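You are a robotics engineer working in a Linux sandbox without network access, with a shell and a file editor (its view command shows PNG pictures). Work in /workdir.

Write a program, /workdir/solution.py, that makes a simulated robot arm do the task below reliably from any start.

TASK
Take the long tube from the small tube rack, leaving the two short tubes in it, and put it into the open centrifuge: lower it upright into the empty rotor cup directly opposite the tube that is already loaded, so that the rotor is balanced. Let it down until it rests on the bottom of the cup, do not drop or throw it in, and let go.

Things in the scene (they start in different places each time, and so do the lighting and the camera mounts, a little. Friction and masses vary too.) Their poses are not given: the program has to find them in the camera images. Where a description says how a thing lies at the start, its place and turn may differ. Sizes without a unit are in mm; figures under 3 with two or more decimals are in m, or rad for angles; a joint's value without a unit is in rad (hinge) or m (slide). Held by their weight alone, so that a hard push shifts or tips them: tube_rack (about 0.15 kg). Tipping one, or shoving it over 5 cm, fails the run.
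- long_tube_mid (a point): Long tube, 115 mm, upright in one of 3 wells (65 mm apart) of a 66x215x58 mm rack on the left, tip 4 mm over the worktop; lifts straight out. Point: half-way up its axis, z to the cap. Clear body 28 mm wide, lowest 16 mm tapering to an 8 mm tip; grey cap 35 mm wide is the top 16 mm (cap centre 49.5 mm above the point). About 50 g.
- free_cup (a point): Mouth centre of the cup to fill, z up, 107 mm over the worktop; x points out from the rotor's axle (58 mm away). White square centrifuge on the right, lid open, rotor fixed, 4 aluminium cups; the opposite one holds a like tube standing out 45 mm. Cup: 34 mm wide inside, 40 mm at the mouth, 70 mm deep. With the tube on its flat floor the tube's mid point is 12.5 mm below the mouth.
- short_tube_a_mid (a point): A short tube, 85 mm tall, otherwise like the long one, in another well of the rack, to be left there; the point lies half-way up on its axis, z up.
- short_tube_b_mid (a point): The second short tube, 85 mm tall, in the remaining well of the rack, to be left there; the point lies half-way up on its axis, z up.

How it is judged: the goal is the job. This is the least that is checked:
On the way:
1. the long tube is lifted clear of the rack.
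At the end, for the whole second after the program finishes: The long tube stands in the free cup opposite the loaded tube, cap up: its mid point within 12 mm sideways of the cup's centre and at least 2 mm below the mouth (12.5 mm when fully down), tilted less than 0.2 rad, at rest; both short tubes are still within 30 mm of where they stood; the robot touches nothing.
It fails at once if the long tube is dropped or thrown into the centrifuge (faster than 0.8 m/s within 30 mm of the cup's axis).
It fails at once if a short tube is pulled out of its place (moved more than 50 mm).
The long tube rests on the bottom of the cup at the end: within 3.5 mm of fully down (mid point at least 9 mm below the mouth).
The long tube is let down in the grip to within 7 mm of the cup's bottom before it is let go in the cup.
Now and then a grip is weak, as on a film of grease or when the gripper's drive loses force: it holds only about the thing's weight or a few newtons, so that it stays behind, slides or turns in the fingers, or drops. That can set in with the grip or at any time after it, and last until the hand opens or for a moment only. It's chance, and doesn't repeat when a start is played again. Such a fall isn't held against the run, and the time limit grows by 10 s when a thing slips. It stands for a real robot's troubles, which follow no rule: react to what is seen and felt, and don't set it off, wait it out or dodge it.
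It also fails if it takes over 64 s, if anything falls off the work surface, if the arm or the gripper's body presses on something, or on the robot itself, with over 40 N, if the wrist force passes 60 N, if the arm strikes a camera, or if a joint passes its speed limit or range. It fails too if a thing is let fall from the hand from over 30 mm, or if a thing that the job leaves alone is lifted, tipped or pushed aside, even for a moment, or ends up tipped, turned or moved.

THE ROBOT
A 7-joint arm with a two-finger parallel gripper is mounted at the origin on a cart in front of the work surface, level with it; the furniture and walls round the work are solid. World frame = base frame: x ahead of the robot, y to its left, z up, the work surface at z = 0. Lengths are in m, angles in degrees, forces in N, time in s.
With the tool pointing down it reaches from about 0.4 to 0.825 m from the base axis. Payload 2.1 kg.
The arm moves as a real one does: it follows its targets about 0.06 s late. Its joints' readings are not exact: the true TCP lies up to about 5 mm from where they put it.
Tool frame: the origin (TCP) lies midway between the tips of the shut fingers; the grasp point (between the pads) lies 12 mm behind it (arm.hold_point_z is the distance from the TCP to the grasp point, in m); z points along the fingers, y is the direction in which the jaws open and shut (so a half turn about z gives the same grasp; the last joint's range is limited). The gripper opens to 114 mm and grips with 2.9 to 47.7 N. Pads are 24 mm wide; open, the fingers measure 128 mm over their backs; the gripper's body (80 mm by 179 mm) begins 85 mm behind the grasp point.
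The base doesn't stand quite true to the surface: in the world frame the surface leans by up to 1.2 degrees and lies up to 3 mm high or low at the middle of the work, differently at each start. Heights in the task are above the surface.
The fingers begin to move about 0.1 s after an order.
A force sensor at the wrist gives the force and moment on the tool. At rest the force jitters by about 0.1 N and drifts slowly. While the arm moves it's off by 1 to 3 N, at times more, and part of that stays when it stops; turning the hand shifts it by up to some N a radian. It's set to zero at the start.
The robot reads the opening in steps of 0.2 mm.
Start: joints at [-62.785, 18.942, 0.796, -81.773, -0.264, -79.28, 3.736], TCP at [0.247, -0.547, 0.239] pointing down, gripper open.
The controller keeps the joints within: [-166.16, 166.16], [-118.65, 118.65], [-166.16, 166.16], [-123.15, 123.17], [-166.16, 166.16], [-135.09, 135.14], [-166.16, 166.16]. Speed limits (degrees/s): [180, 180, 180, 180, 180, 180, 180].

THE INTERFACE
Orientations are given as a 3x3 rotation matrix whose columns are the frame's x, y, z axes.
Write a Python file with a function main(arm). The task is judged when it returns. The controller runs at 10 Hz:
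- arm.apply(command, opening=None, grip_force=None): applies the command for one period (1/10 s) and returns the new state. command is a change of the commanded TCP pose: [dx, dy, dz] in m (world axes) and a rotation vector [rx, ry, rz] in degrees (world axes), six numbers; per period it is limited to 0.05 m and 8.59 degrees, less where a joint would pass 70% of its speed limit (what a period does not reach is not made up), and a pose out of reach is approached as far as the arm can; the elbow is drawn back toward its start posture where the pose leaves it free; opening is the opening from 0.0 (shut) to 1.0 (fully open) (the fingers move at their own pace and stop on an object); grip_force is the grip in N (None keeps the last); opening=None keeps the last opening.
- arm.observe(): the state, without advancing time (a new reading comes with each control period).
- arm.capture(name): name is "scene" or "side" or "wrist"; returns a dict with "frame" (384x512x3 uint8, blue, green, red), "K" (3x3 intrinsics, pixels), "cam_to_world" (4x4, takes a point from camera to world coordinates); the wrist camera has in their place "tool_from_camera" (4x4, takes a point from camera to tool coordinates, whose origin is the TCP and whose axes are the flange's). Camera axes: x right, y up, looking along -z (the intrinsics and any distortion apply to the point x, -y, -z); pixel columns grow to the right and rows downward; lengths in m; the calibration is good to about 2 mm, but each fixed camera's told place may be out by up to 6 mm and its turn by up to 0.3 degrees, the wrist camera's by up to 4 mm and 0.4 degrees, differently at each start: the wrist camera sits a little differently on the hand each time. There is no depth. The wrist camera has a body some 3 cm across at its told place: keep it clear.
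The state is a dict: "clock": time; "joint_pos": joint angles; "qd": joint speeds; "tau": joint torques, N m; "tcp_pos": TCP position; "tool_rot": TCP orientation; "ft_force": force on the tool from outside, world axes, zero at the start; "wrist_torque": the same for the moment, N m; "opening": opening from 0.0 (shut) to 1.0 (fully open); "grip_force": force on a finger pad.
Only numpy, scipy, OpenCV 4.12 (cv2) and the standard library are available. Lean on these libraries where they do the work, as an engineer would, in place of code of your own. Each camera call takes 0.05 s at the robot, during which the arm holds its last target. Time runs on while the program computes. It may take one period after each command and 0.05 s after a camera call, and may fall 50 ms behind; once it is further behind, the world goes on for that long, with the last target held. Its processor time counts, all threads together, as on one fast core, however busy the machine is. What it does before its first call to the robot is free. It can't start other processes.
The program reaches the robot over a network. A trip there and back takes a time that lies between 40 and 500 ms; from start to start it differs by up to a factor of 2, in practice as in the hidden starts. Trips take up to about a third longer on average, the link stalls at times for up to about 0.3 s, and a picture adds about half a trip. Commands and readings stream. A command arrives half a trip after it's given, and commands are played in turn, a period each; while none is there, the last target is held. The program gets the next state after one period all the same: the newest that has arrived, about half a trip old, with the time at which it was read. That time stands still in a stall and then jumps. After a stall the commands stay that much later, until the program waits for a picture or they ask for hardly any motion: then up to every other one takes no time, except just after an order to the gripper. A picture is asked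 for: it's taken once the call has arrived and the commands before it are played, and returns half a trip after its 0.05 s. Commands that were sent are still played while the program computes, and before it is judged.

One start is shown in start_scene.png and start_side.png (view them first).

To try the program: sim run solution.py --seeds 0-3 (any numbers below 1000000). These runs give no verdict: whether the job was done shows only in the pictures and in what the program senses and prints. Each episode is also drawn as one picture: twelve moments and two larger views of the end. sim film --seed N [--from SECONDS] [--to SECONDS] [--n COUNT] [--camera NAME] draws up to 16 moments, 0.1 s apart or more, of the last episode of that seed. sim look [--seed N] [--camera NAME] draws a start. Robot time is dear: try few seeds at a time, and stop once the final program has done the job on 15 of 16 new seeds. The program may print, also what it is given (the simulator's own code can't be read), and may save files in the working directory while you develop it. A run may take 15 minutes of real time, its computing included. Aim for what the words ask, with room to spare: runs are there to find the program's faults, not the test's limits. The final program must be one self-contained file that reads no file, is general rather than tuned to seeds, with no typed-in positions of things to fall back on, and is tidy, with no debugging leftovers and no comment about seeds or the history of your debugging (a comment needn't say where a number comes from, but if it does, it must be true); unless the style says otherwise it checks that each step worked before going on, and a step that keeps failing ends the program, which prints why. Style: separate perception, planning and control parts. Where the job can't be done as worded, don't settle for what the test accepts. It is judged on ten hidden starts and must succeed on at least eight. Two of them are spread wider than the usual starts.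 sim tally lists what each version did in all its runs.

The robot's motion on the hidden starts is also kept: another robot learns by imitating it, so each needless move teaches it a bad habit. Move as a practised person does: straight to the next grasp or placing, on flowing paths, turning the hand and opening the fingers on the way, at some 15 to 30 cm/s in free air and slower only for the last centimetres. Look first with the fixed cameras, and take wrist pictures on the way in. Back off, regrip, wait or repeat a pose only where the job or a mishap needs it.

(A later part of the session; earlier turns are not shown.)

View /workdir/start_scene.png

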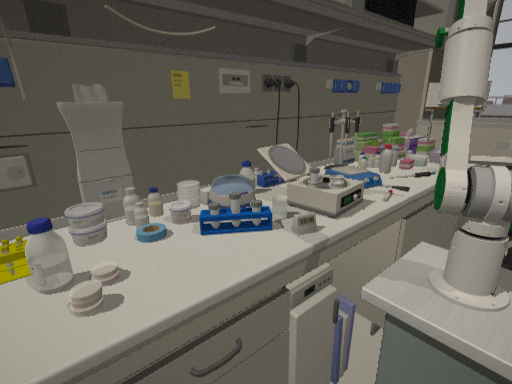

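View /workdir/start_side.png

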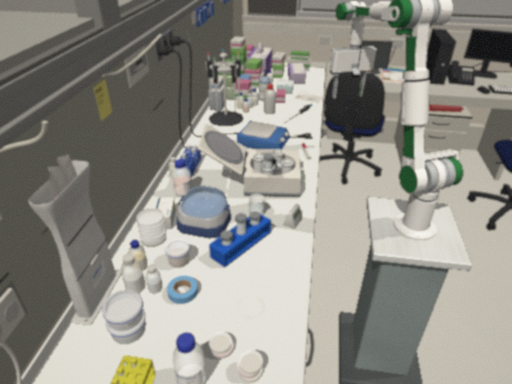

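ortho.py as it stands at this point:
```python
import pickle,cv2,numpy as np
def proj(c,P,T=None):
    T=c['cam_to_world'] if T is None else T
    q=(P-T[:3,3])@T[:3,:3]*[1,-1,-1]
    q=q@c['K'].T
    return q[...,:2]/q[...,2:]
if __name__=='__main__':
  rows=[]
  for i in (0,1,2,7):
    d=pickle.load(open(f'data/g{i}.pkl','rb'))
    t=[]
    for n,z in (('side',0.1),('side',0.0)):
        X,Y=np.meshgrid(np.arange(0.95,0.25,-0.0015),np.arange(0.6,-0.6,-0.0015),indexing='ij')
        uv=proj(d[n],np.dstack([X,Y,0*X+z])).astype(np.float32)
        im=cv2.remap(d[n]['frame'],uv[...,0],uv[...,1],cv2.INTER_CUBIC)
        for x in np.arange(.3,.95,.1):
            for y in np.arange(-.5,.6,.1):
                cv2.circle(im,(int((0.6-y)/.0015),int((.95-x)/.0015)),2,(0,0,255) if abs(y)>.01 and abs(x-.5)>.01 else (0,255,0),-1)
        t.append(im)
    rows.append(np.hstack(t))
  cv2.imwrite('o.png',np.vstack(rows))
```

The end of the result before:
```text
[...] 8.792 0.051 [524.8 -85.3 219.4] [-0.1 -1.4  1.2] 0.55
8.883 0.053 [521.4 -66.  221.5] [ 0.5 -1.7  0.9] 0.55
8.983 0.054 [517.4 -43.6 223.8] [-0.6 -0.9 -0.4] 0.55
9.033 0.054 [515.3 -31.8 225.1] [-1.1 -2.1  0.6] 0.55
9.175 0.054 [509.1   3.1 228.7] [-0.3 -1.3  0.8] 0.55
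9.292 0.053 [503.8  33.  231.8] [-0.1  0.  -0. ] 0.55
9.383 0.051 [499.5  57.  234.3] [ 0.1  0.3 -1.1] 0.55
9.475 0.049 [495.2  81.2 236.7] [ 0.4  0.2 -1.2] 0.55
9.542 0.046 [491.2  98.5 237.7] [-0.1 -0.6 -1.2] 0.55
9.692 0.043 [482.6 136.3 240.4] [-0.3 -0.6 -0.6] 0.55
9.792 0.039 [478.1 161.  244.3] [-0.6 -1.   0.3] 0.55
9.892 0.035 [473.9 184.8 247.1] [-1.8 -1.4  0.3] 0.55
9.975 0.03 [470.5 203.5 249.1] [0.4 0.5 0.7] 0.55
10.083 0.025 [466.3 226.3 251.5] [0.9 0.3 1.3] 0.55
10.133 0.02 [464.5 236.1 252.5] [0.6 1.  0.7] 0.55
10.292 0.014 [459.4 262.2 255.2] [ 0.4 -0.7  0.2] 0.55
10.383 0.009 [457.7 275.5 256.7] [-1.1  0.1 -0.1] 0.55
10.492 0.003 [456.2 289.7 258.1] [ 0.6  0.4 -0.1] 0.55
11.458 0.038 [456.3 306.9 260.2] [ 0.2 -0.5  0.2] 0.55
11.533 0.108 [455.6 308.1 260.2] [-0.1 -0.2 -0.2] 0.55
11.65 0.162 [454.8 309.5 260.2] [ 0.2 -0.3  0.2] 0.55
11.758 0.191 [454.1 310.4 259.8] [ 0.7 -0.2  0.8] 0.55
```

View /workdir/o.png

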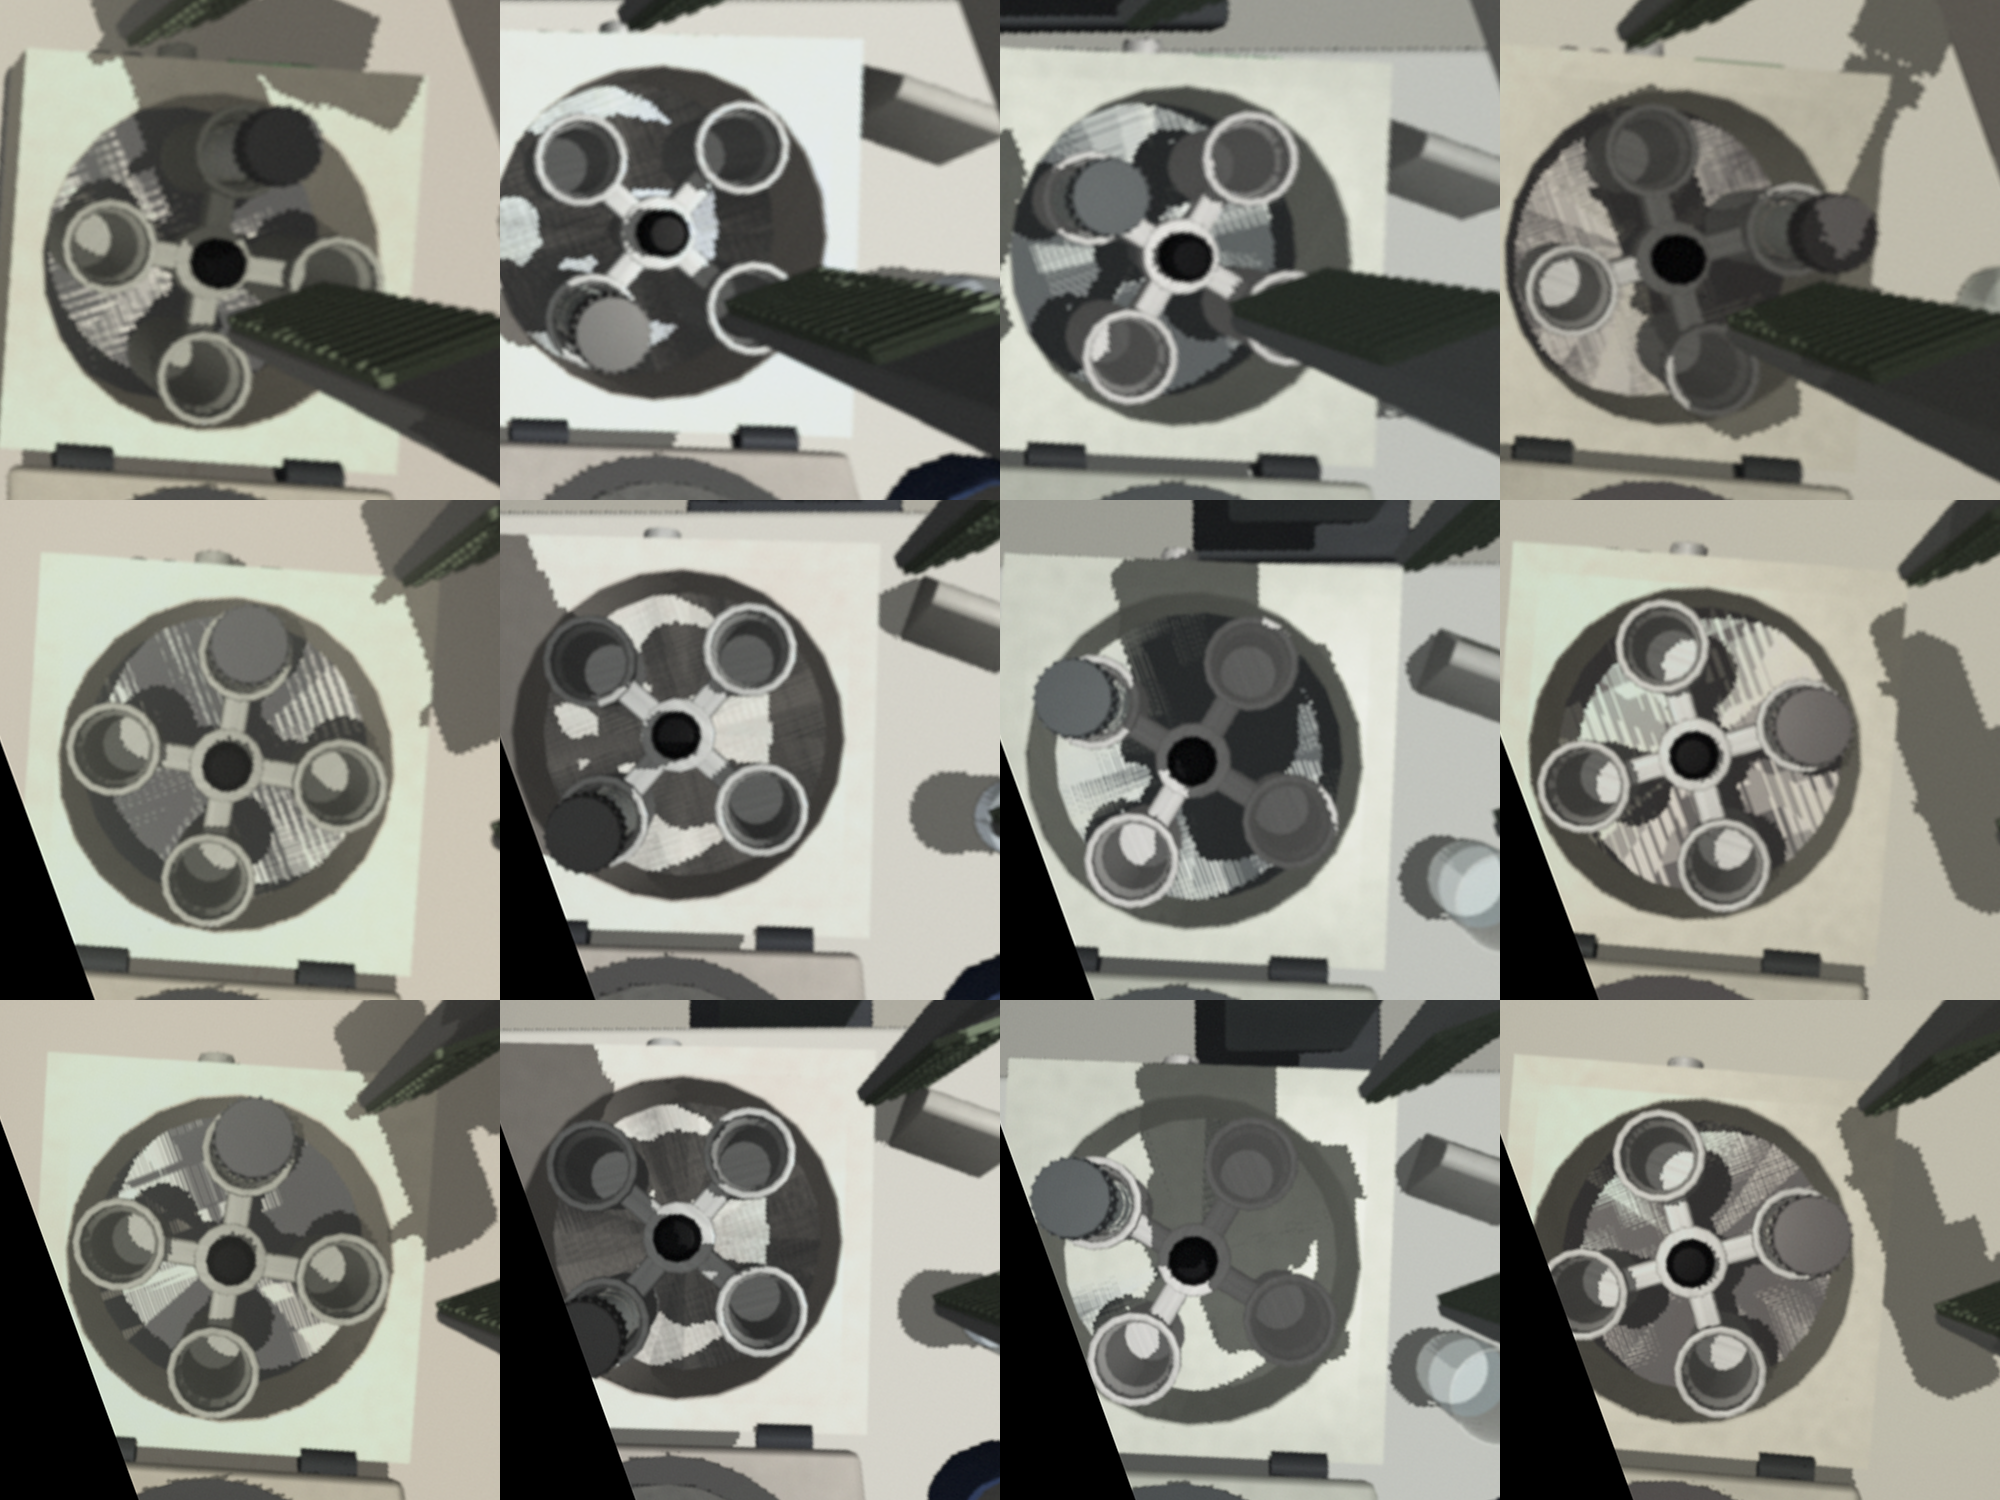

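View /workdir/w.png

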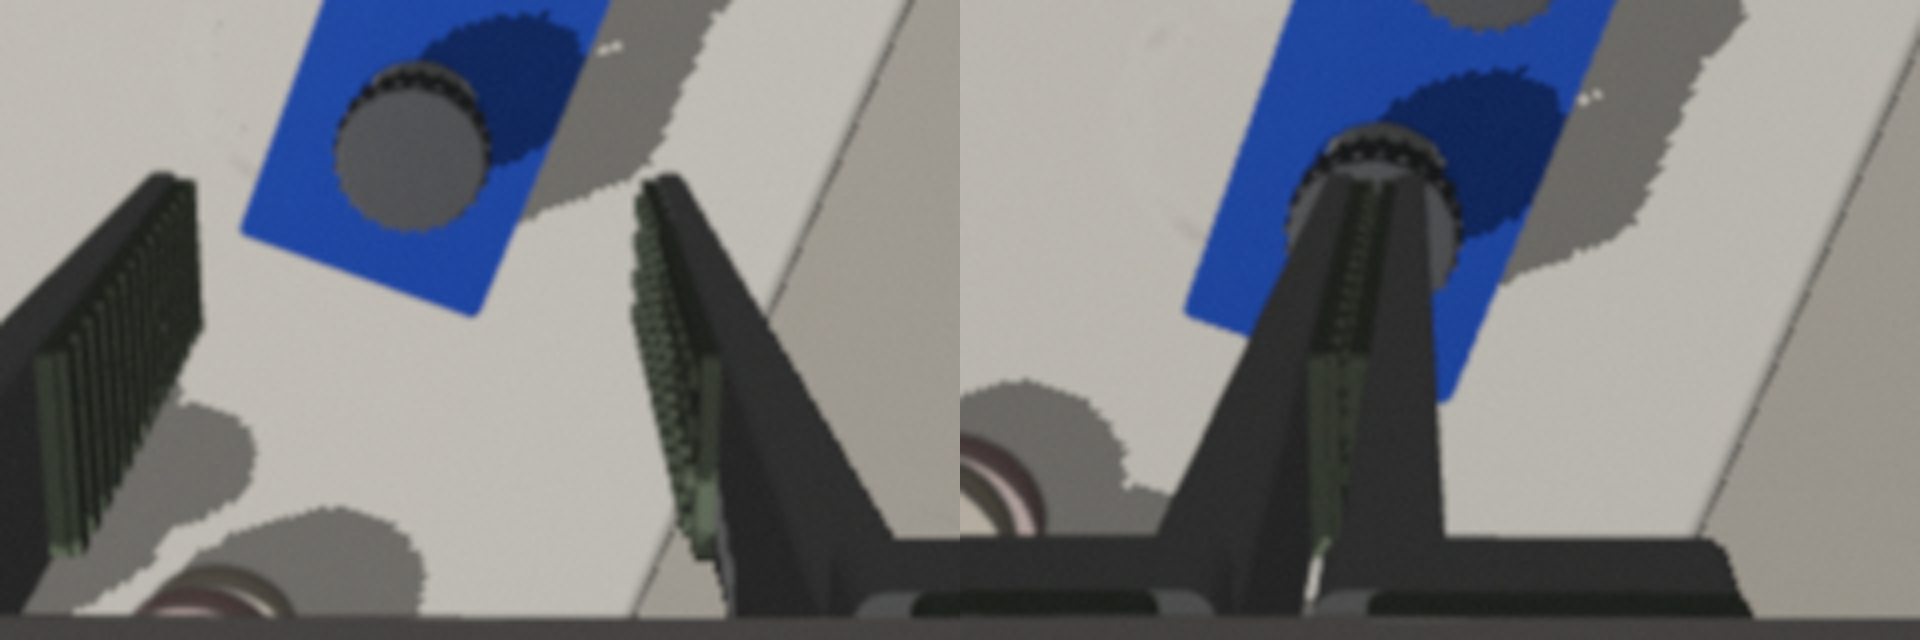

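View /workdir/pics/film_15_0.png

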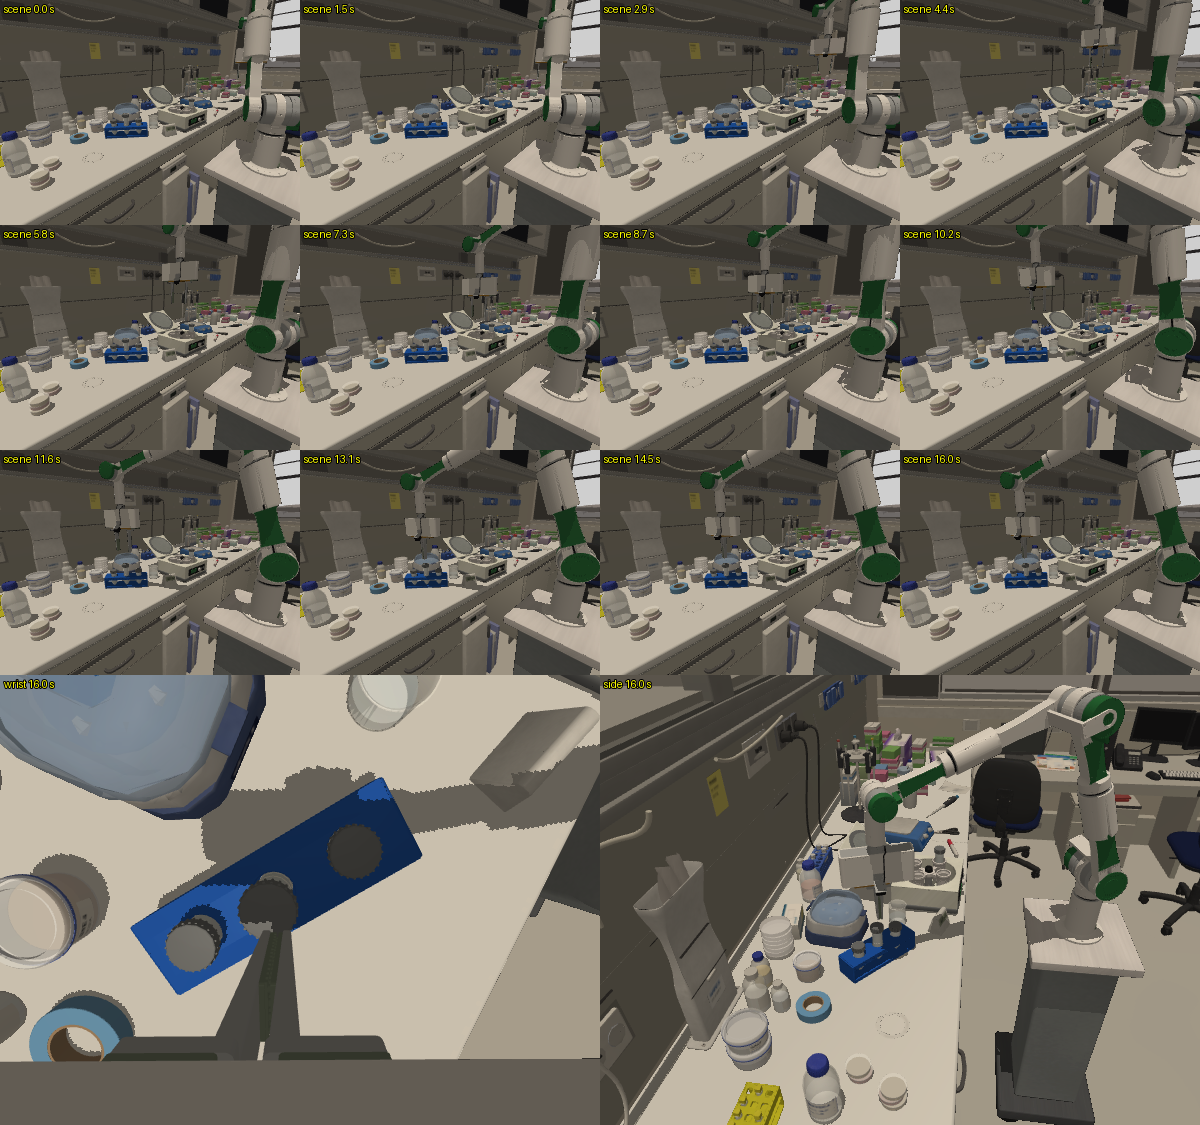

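```bash
cd /workdir; cat > mos4.py <<'E'
import pickle,cv2,numpy as np,sys
t=[];tips=[]
for i in range(12):
    d=pickle.load(open(f'data/g{i}.pkl','rb'))
    t.append(d['wrist']['frame'][170:340])
a=np.vstack([np.hstack(t[i:i+3]) for i in range(0,12,3)])
b=cv2.resize(np.clip(t[0]*1.8,0,255).astype(np.uint8),None,fx=3,fy=3,interpolation=cv2.INTER_CUBIC)
cv2.imwrite('o.png',np.vstack([a,b]))
# straightness of the bench edge
d=pickle.load(open(f'data/s4.pkl','rb'))
g=cv2.cvtColor(d['w'][1]['frame'],6).astype(np.float32)
cv2.imwrite('w.png',cv2.resize(d['w'][3]['frame'],None,fx=3,fy=3,interpolation=cv2.INTER_CUBIC))
E
python3 mos4.py
```

View /workdir/o.png

View /workdir/w.png

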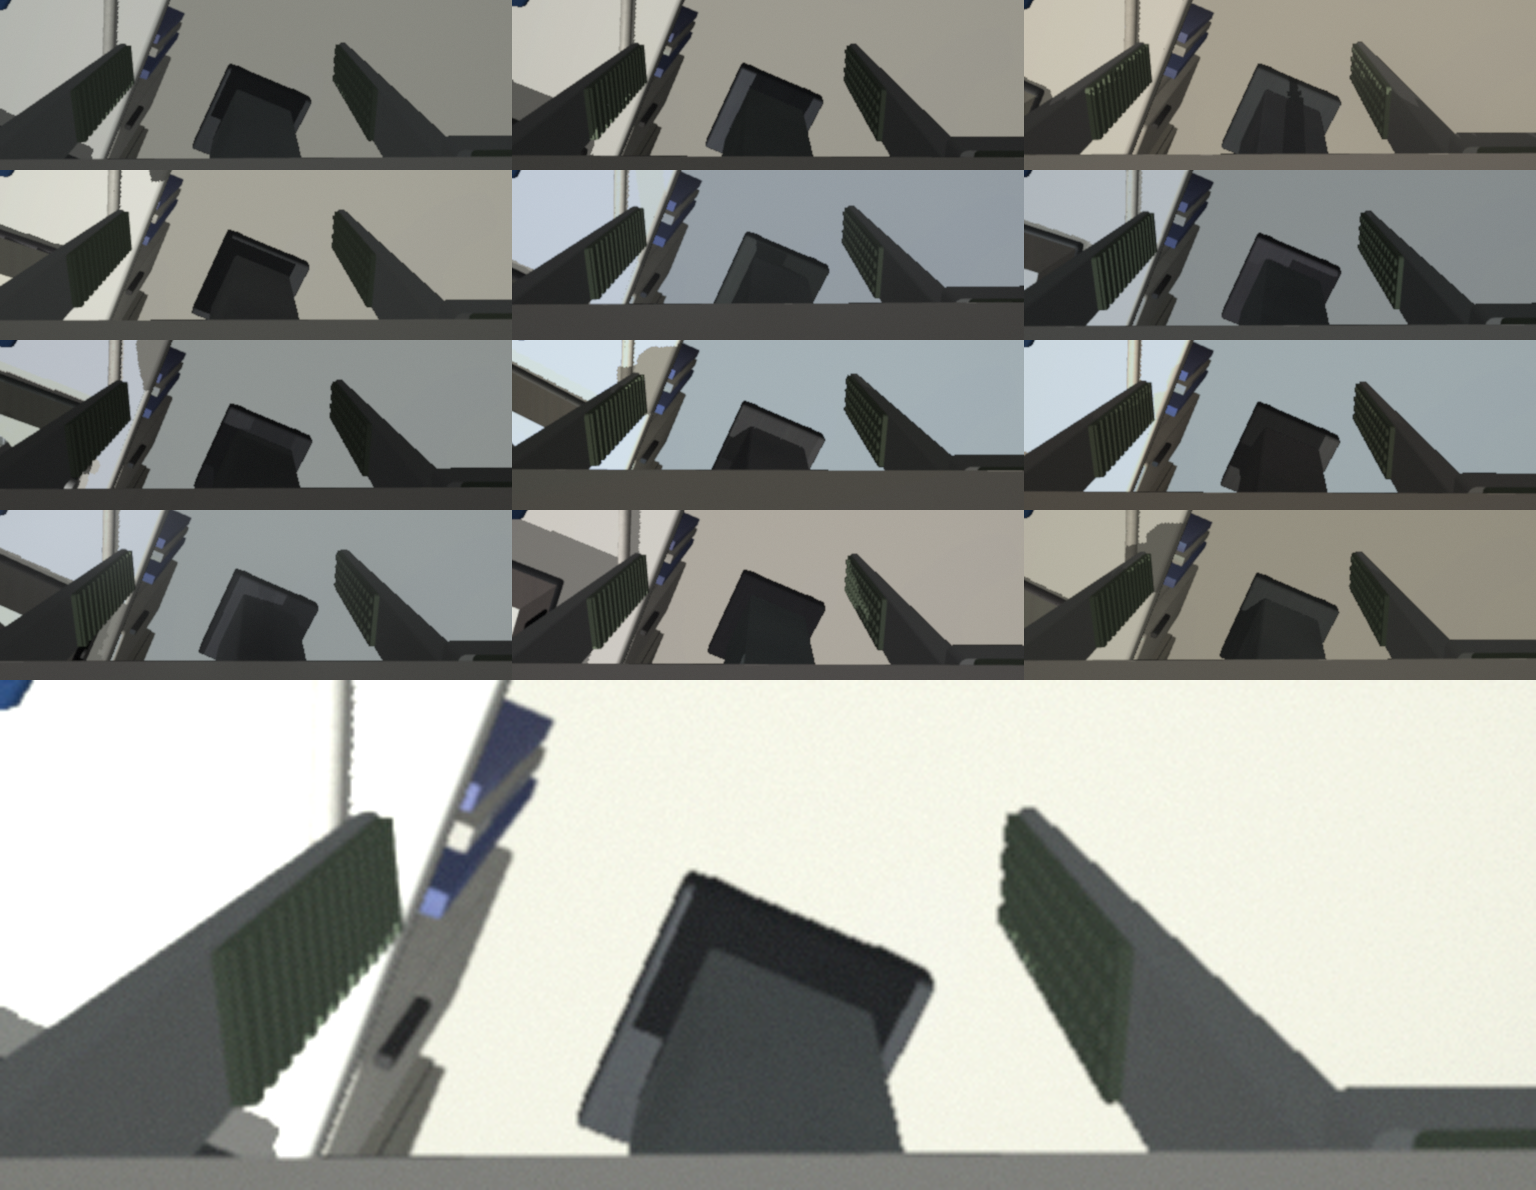

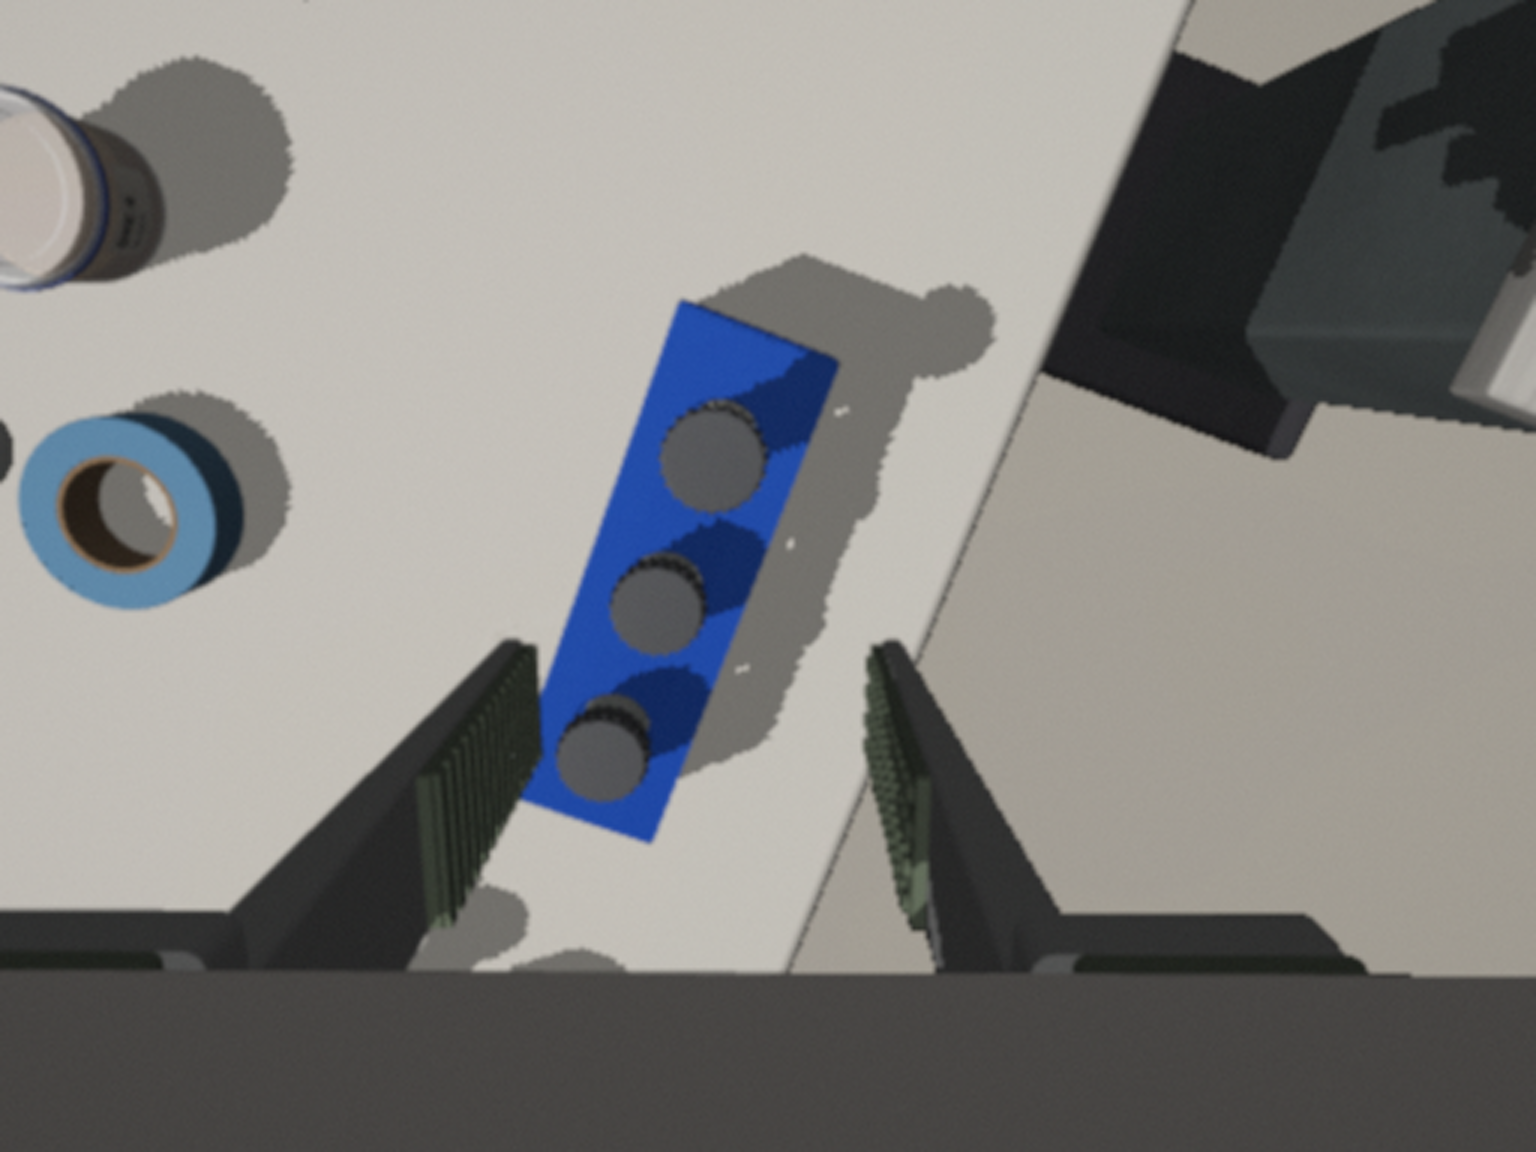

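```bash
cd /workdir; cat > fing.py <<'E'
import pickle,cv2,numpy as np
from scipy.optimize import least_squares
from ortho import proj
c=pickle.load(open('data/g0.pkl','rb'))['wrist'];T=c['tool_from_camera']
px=lambda x,y:np.array([(x+.5)/3-.5,(y-680+.5)/3-.5+170])
L=dict(A=px(391,819),B=px(402,930),C=px(366,813),D=px(213,952),E=px(236,1104),F=px(200,925))
R=dict(A=px(1009,815),B=px(999,920),C=px(1032,808),D=px(1133,948),E=px(1112,1102),F=px(1160,920))
print(L,R)
for P in ([.012,.057,0],[-.012,.057,0],[.012,-.057,0],[-.012,-.057,0]): print(proj(c,np.array(P),T))
def res(v):
    d=v[:3];w,l,w2=v[3:6];r=[]
    for s,D in((-1,L),(1,R)):
        M=dict(A=[w,s*.057,0],B=[-w,s*.057,0],D=[w2,s*.057,-l],E=[-w2,s*.057,-l],C=[v[6],s*v[7],0],F=[v[8],s*v[9],-.035])
        for k in M: r+=list(proj(c,np.array(M[k])-d,T)-D[k])
    return np.array(r)
o=least_squares(res,[0,0,0,.012,.04,.012,.012,.06,.012,.065]);print(np.round(o.x*1e3,1),np.round(o.fun,1))
E
python3 fing.py
```

```text
{'A': array([130., 216.]), 'B': array([133.66666667, 253.        ]), 'C': array([121.66666667, 214.        ]), 'D': array([ 70.66666667, 260.33333333]), 'E': array([ 78.33333333, 311.        ]), 'F': array([ 66.33333333, 251.33333333])} {'A': array([336.        , 214.66666667]), 'B': array([332.66666667, 249.66666667]), 'C': array([343.66666667, 212.33333333]), 'D': array([377.33333333, 259.        ]), 'E': array([370.33333333, 310.33333333]), 'F': array([386.33333333, 249.66666667])}
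[332.77873369 208.49280673]
[330.54457408 248.32925669]
[130.00637636 208.44034279]
[133.43500585 248.26756806]
[ 0.2 -0.9  5.5 10.6 57.8 10.8 11.1 60.7  4.7 71.6] [-1.6 -1.9 -2.2 -2.9  1.1 -0.   0.2  0.6 -0.2 -0.9  1.6 -0.9  0.7 -0.5
  1.9  0.5 -2.7  1.4 -0.3  1.3 -0.2  0.9  1.6  0.9]
```

```bash
cd /workdir; cat > perc.py <<'E'
import cv2
import numpy as np
from scipy.ndimage import map_coordinates
from scipy.optimize import minimize
from scipy.spatial.transform import Rotation, Slerp

cv2.setNumThreads(1)

UP = np.array([0.0, 0.0, 1.0])
TUBE_LENGTH, BODY_RADIUS, TIP_LENGTH, TIP_RADIUS = 0.115, 0.014, 0.016, 0.004
CAP_RADIUS, CAP_HEIGHT = 0.0175, 0.016
RACK_LENGTH, RACK_WIDTH, RACK_HEIGHT, WELL_PITCH = 0.215, 0.066, 0.058, 0.065
LONG_TOP, SHORT_TOP = 0.119, 0.089
MOUTH_HEIGHT, CUP_DEPTH, CUP_RADIUS, ROTOR_RADIUS = 0.107, 0.070, 0.017, 0.058
RIM_INNER, RIM_OUTER = 0.020, 0.023
STAND_OUT = TUBE_LENGTH - CUP_DEPTH
BOWL_RADIUS, BOWL_HEIGHT = 0.084, 0.097
KNOB_RADIUS, KNOB_HEIGHT = 0.012, 0.113
FULL_OPENING = 0.114
FINGER_OUTLINE = np.array([[4.7, 14.6, -35], [11.1, 3.7, 0], [10.6, 0, 0], [-10.6, 0, 0], [-10.8, 0, -30]]) / 1000


class Failure(Exception):
    """A step could not be done."""


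def heading(angle):
    return np.array([np.cos(angle), np.sin(angle), 0.0])


def circle(radius, count=40):
    """A level circle about the origin, anticlockwise from above."""
    a = np.linspace(0, 2 * np.pi, count, endpoint=False)
    return radius * np.column_stack([np.cos(a), np.sin(a), 0 * a])


def resample(points, count):
    """Evenly spaced points along a polyline."""
    s = np.r_[0, np.cumsum(np.linalg.norm(np.diff(points, axis=0), axis=1))]
    at = np.linspace(0, s[-1], count)
    return np.column_stack([np.interp(at, s, column) for column in points.T])


def maximise(score, start, steps, tolerance=0.03):
    """Climb from start; steps give the scale of each parameter. Returns (parameters, score)."""
    start, steps = np.array(start, float), np.array(steps, float)
    n = len(start)
    result = minimize(lambda u: -score(start + u * steps), np.zeros(n), method="Nelder-Mead",
                      options=dict(initial_simplex=np.vstack([np.zeros(n), np.eye(n)]),
                                   xatol=tolerance, fatol=np.inf, maxfev=80 * n))
    return start + result.x * steps, -result.fun


def edge_field(image, noise, blur=0.8):
    """Gradient (column, row) over its local strength, so that edges in shadow count like those in light."""
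    image = cv2.GaussianBlur(image, (0, 0), blur)
    du, dv = cv2.Sobel(image, -1, 1, 0) / 8, cv2.Sobel(image, -1, 0, 1) / 8
    strength = cv2.GaussianBlur(cv2.magnitude(du, dv), (0, 0), 2.5 * blur) + noise
    return np.dstack([du / strength, dv / strength])


def lookup(image, pixels):
    """Interpolated image values at (..., 2) pixel positions; zero outside the image."""
    grid = pixels.reshape(-1, pixels.shape[-2], 2).astype(np.float32)
    return cv2.remap(image, grid, None, cv2.INTER_LINEAR).reshape(pixels.shape[:-1] + image.shape[2:])


def rise(field, curve):
    """How the image rises across each piece of a pixel polyline, outwards for an anticlockwise one."""
    step = np.diff(curve, axis=-2)
    value = lookup(field, curve[..., :-1, :] + step / 2)
    return (value[..., 1] * step[..., 0] - value[..., 0] * step[..., 1]) / (np.linalg.norm(step, axis=-1) + 1e-9)


def closed(points):
    return np.concatenate([points, points[..., :1, :]], axis=-2)


class View:
    """A picture with its camera's calibration and the feature images made from it."""

    def __init__(self, frame, intrinsics, pose):
        self.intrinsics, self.pose = np.asarray(intrinsics), np.asarray(pose)
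        colour = frame.astype(np.float32)
        self.grey = cv2.cvtColor(colour, cv2.COLOR_BGR2GRAY)
        sparse = self.grey[::4, ::4]
        white = np.median(colour[::4, ::4][sparse >= np.percentile(sparse, 75)], axis=0)
        blue, _, red = cv2.split(cv2.GaussianBlur(colour, (0, 0), 0.7) / white)
        self.blue = np.clip(((blue - red) / (blue + red + 0.05) - 0.1) / 0.3, 0, 1)
        self.edges = edge_field(self.grey, 0.8)
        self.blue_edges = edge_field(self.blue, 0.04)

    def project(self, points):
        ray = ((points - self.pose[:3, 3]) @ self.pose[:3, :3] * [1, -1, -1]) @ self.intrinsics.T
        return ray[..., :2] / ray[..., 2:]

    def outline(self, points, count):
        """The silhouette of a convex body, as a closed anticlockwise pixel polyline."""
        hull = cv2.convexHull(self.project(points).astype(np.float32), clockwise=True)[:, 0]
        return resample(closed(hull), count)

    def plan(self, image, grid, height):
        """The image laid out on a level grid at the given height."""
        return lookup(image, self.project(grid + height * UP))


def level_grid(xs, ys, pitch):
    x, y = np.meshgrid(np.arange(*xs, pitch), np.arange(*ys, pitch), indexing="ij")
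    return np.dstack([x, y, 0 * x])


def kernel_offsets(reach, pitch):
    n = int(np.ceil(reach / pitch))
    return (np.mgrid[-n:n + 1, -n:n + 1] * pitch).astype(np.float32)


def peak(scores):
    return np.unravel_index(np.argmax(scores), scores.shape)


def disc_response(plan, radius, pitch, noise):
    """For each cell of a plan view, how well it is the centre of a disc darker than its surroundings."""
    dx, dy = kernel_offsets(radius + 3 * pitch, pitch)
    r = np.hypot(dx, dy) + 1e-9
    band = np.exp(-0.5 * ((r - radius) / pitch) ** 2)
    band /= band.sum()
    field = edge_field(plan, noise)
    return cv2.filter2D(field[..., 1], -1, band * dx / r) + cv2.filter2D(field[..., 0], -1, band * dy / r)


def finger_outlines(opening):
    side = resample(FINGER_OUTLINE, 50) + [0, opening / 2, 0]
    return np.stack([side, side[::-1] * [1, -1, 1]])


def calibrate_wrist(shot, opening):
    """The wrist camera's mount, shifted so that the fingertips are where the picture shows them."""
    view = View(shot["frame"], shot["K"], shot["tool_from_camera"])
    fingers = finger_outlines(opening)

    def score(shift):
        return rise(view.edges, view.project(fingers - shift[..., None, None, :])).mean(axis=(-1, -2))

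    shifts = np.mgrid[-6:7, -6:7, -4:5:4].reshape(3, -1).T / 1000
    shift, quality = maximise(score, shifts[np.argmax(score(shifts))], [0.001] * 3)
    mount = view.pose.copy()
    mount[:3, 3] += shift
    return mount, quality


def rack_corners(x, y, z, yaw):
    along, across = heading(yaw) * RACK_LENGTH / 2, heading(yaw + np.pi / 2) * RACK_WIDTH / 2
    base = np.array([along + across, across - along, -along - across, along - across]) + [x, y, z]
    return np.vstack([base, base + RACK_HEIGHT * UP])


def rack_wells(x, y, z, yaw):
    return np.outer([-1, 0, 1], heading(yaw) * WELL_PITCH) + [x, y, z]


def rack_score(view, rack):
    return -rise(view.blue_edges, view.outline(rack_corners(*rack), 160)).mean()


def cap_score(view, top):
    """Edge strength on the silhouette of an upright cap."""
    ring = circle(CAP_RADIUS, 20) + top
    curve = view.outline(np.vstack([ring, ring - CAP_HEIGHT * UP]), 40)
    return np.maximum(np.abs(rise(view.edges, curve)), rise(view.blue_edges, curve)).mean()


def long_tube_evidence(view, rack):
    """For each well, how much better a long tube fits there than a short one."""
    return np.array([cap_score(view, well + LONG_TOP * UP) - cap_score(view, well + SHORT_TOP * UP)
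                     for well in rack_wells(*rack)])


def find_rack(views):
    """The rack's pose (x, y, z, yaw) and the long tube's well, from the fixed cameras."""
    pitch = 0.005
    grid = level_grid((0.25, 0.85), (-0.05, 0.65), pitch)
    blue = np.mean([v.plan(v.blue, grid, z) for v in views for z in (0.005, 0.03, 0.055)], axis=0)
    dx, dy = kernel_offsets(0.13, pitch)
    yaws = np.radians(np.arange(0, 180, 10))
    scores = []
    for yaw in yaws:
        beyond = np.maximum(np.abs(dx * np.cos(yaw) + dy * np.sin(yaw)) - RACK_LENGTH / 2,
                            np.abs(dy * np.cos(yaw) - dx * np.sin(yaw)) - RACK_WIDTH / 2)
        inside, border = beyond < 0, (beyond >= 0) & (beyond < 0.015)
        scores.append(cv2.filter2D(blue, -1, inside / inside.sum() - 0.6 * border / border.sum()))
    k, i, j = peak(np.array(scores))
    steps = [0.008, 0.008, 0.08]
    rough, quality = maximise(lambda p: np.mean([rack_score(v, (p[0], p[1], 0, p[2])) for v in views]),
                              [*grid[i, j, :2], yaws[k]], steps, 0.1)
    racks, evidence = [], 0
    for view in views:
        (x, y, yaw), _ = maximise(lambda p: rack_score(view, (p[0], p[1], 0, p[2])), rough, [0.004, 0.004, 0.02], 0.1)
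        racks.append((x, y, 0, yaw))
        evidence = evidence + long_tube_evidence(view, racks[-1])
    return np.mean(racks, axis=0), int(np.argmax(evidence)), (scores[k][i, j], quality, evidence, racks)


def find_centrifuge(views):
    """The rotor's centre, from the dark bowl and the black knob in the fixed cameras."""
    pitch = 0.003
    grid = level_grid((0.25, 0.85), (-0.55, 0.15), pitch)
    score = 0
    for view in views:
        shade = np.log(view.grey + 10)
        bowl = disc_response(view.plan(view.grey, grid, BOWL_HEIGHT), BOWL_RADIUS, pitch, 1.5)
        top = view.plan(shade, grid, KNOB_HEIGHT)
        knob = cv2.GaussianBlur(top, (0, 0), 0.025 / pitch) - cv2.GaussianBlur(top, (0, 0), 0.005 / pitch)
        score = score + cv2.dilate(bowl + 0.5 * np.clip(knob, 0, 0.8), np.ones((3, 3)))
    score = cv2.GaussianBlur(score, (0, 0), 1)
    i, j = peak(score)
    t = score.copy(); cv2.circle(t, (int(j), int(i)), 13, 0, -1)
    return grid[i, j] + MOUTH_HEIGHT * UP, (score[i, j], t.max())
E
cat > t1.py <<'E'
from perc import *
import pickle,time
truth=[1,2,2,0,2,2,1,1,1,1,0,1]
for i in range(12):
    d=pickle.load(open(f'data/g{i}.pkl','rb'))
    t=time.process_time()
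    m,q=calibrate_wrist(d['wrist'],.114);t1=time.process_time()
    vs=[View(d[n]['frame'],d[n]['K'],d[n]['cam_to_world']) for n in('scene','side')]
    r,w,x=find_rack(vs);t2=time.process_time()
    c,y=find_centrifuge(vs);t3=time.process_time()
    print(i,np.round((m-d['wrist']['tool_from_camera'])[:3,3]*1e3,1),round(q,2),np.round(r,3),w==truth[i],np.round(x[:2],2),np.round(x[2],2),np.round(np.subtract(*x[3]),3),np.round(c[:2],3),np.round(y,2),np.round(np.diff([t,t1,t2,t3]),2))
E
python3 t1.py
```

```text
0 [ 0.2 -0.5  1.9] 1.31 [0.576 0.199 0.    0.881] True [0.43 0.8 ] [-0.81  0.97 -1.07] [ 0.005 -0.014  0.    -0.035] [ 0.454 -0.115] [1.9  1.04] [0.04 0.21 0.06]
1 [ 2.5 -0.6 -0. ] 1.21 [0.418 0.331 0.    1.637] True [0.42 0.7 ] [-1.68 -1.14  1.  ] [-0.013  0.     0.    -0.027] [ 0.496 -0.097] [1.36 1.27] [0.03 0.2  0.06]
2 [-0.5  3.4  1.1] 1.2 [0.519 0.212 0.    1.829] True [0.47 1.1 ] [-1.08 -0.76  0.15] [-0.001  0.007  0.     0.036] [ 0.577 -0.19 ] [1.62 0.93] [0.02 0.18 0.06]
3 [-2.2  0.6  2.6] 1.2 [0.398 0.257 0.    1.594] True [0.49 1.08] [ 0.42 -1.14 -1.39] [-0.001  0.009  0.     0.003] [ 0.511 -0.205] [1.85 0.9 ] [0.02 0.18 0.06]
4 [-2.9  0.6 -2.6] 1.22 [0.513 0.357 0.    1.476] True [0.42 0.94] [-1.36 -1.12  0.66] [ 0.005  0.001  0.    -0.027] [ 0.502 -0.163] [2.35 0.91] [0.02 0.19 0.06]
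5 [-1.7 -0.6  3. ] 1.19 [0.484 0.214 0.    1.779] True [0.46 0.74] [-0.77 -0.3   0.59] [ 0.014 -0.003  0.     0.007] [ 0.526 -0.223] [2.47 0.92] [0.02 0.19 0.06]
6 [-1.7  1.6  1.5] 1.17 [0.53  0.233 0.    0.893] True [0.45 1.02] [-0.88  0.25 -1.57] [-0.003  0.003  0.    -0.038] [ 0.49  -0.241] [1.32 1.13] [0.02 0.18 0.06]
7 [-3.  -1.  -1.2] 1.22 [0.435 0.285 0.    1.479] True [0.46 0.85] [-1.1   0.66 -1.66] [ 0.011  0.005  0.    -0.041] [ 0.505 -0.229] [2.01 0.99] [0.02 0.18 0.06]
8 [1.  1.2 1.4] 1.27 [0.434 0.21  0.    1.56 ] True [0.36 0.67] [-0.99  0.31 -1.02] [ 0.013  0.013  0.    -0.009] [ 0.565 -0.13 ] [1.82 0.75] [0.02 0.19 0.06]
9 [-2.1 -1.   1.4] 1.15 [0.523 0.263 0.    1.798] True [0.38 0.84] [-0.57 -0.03 -0.9 ] [-0.006 -0.007  0.     0.042] [ 0.463 -0.217] [1.71 0.96] [0.02 0.18 0.06]
10 [ 2.7 -1.3 -0.9] 1.16 [0.464 0.356 0.    1.571] True [0.39 0.62] [ 1.14 -1.33 -1.27] [-0.022  0.004  0.    -0.011] [ 0.529 -0.211] [1.43 0.8 ] [0.02 0.19 0.06]
11 [ 0.1  3.2 -1.6] 1.17 [0.608 0.304 0.    1.644] True [0.28 0.75] [-0.2   0.42 -0.6 ] [ 0.01  -0.006  0.    -0.062] [ 0.52  -0.193] [1.79 0.84] [0.02 0.18 0.06]
```

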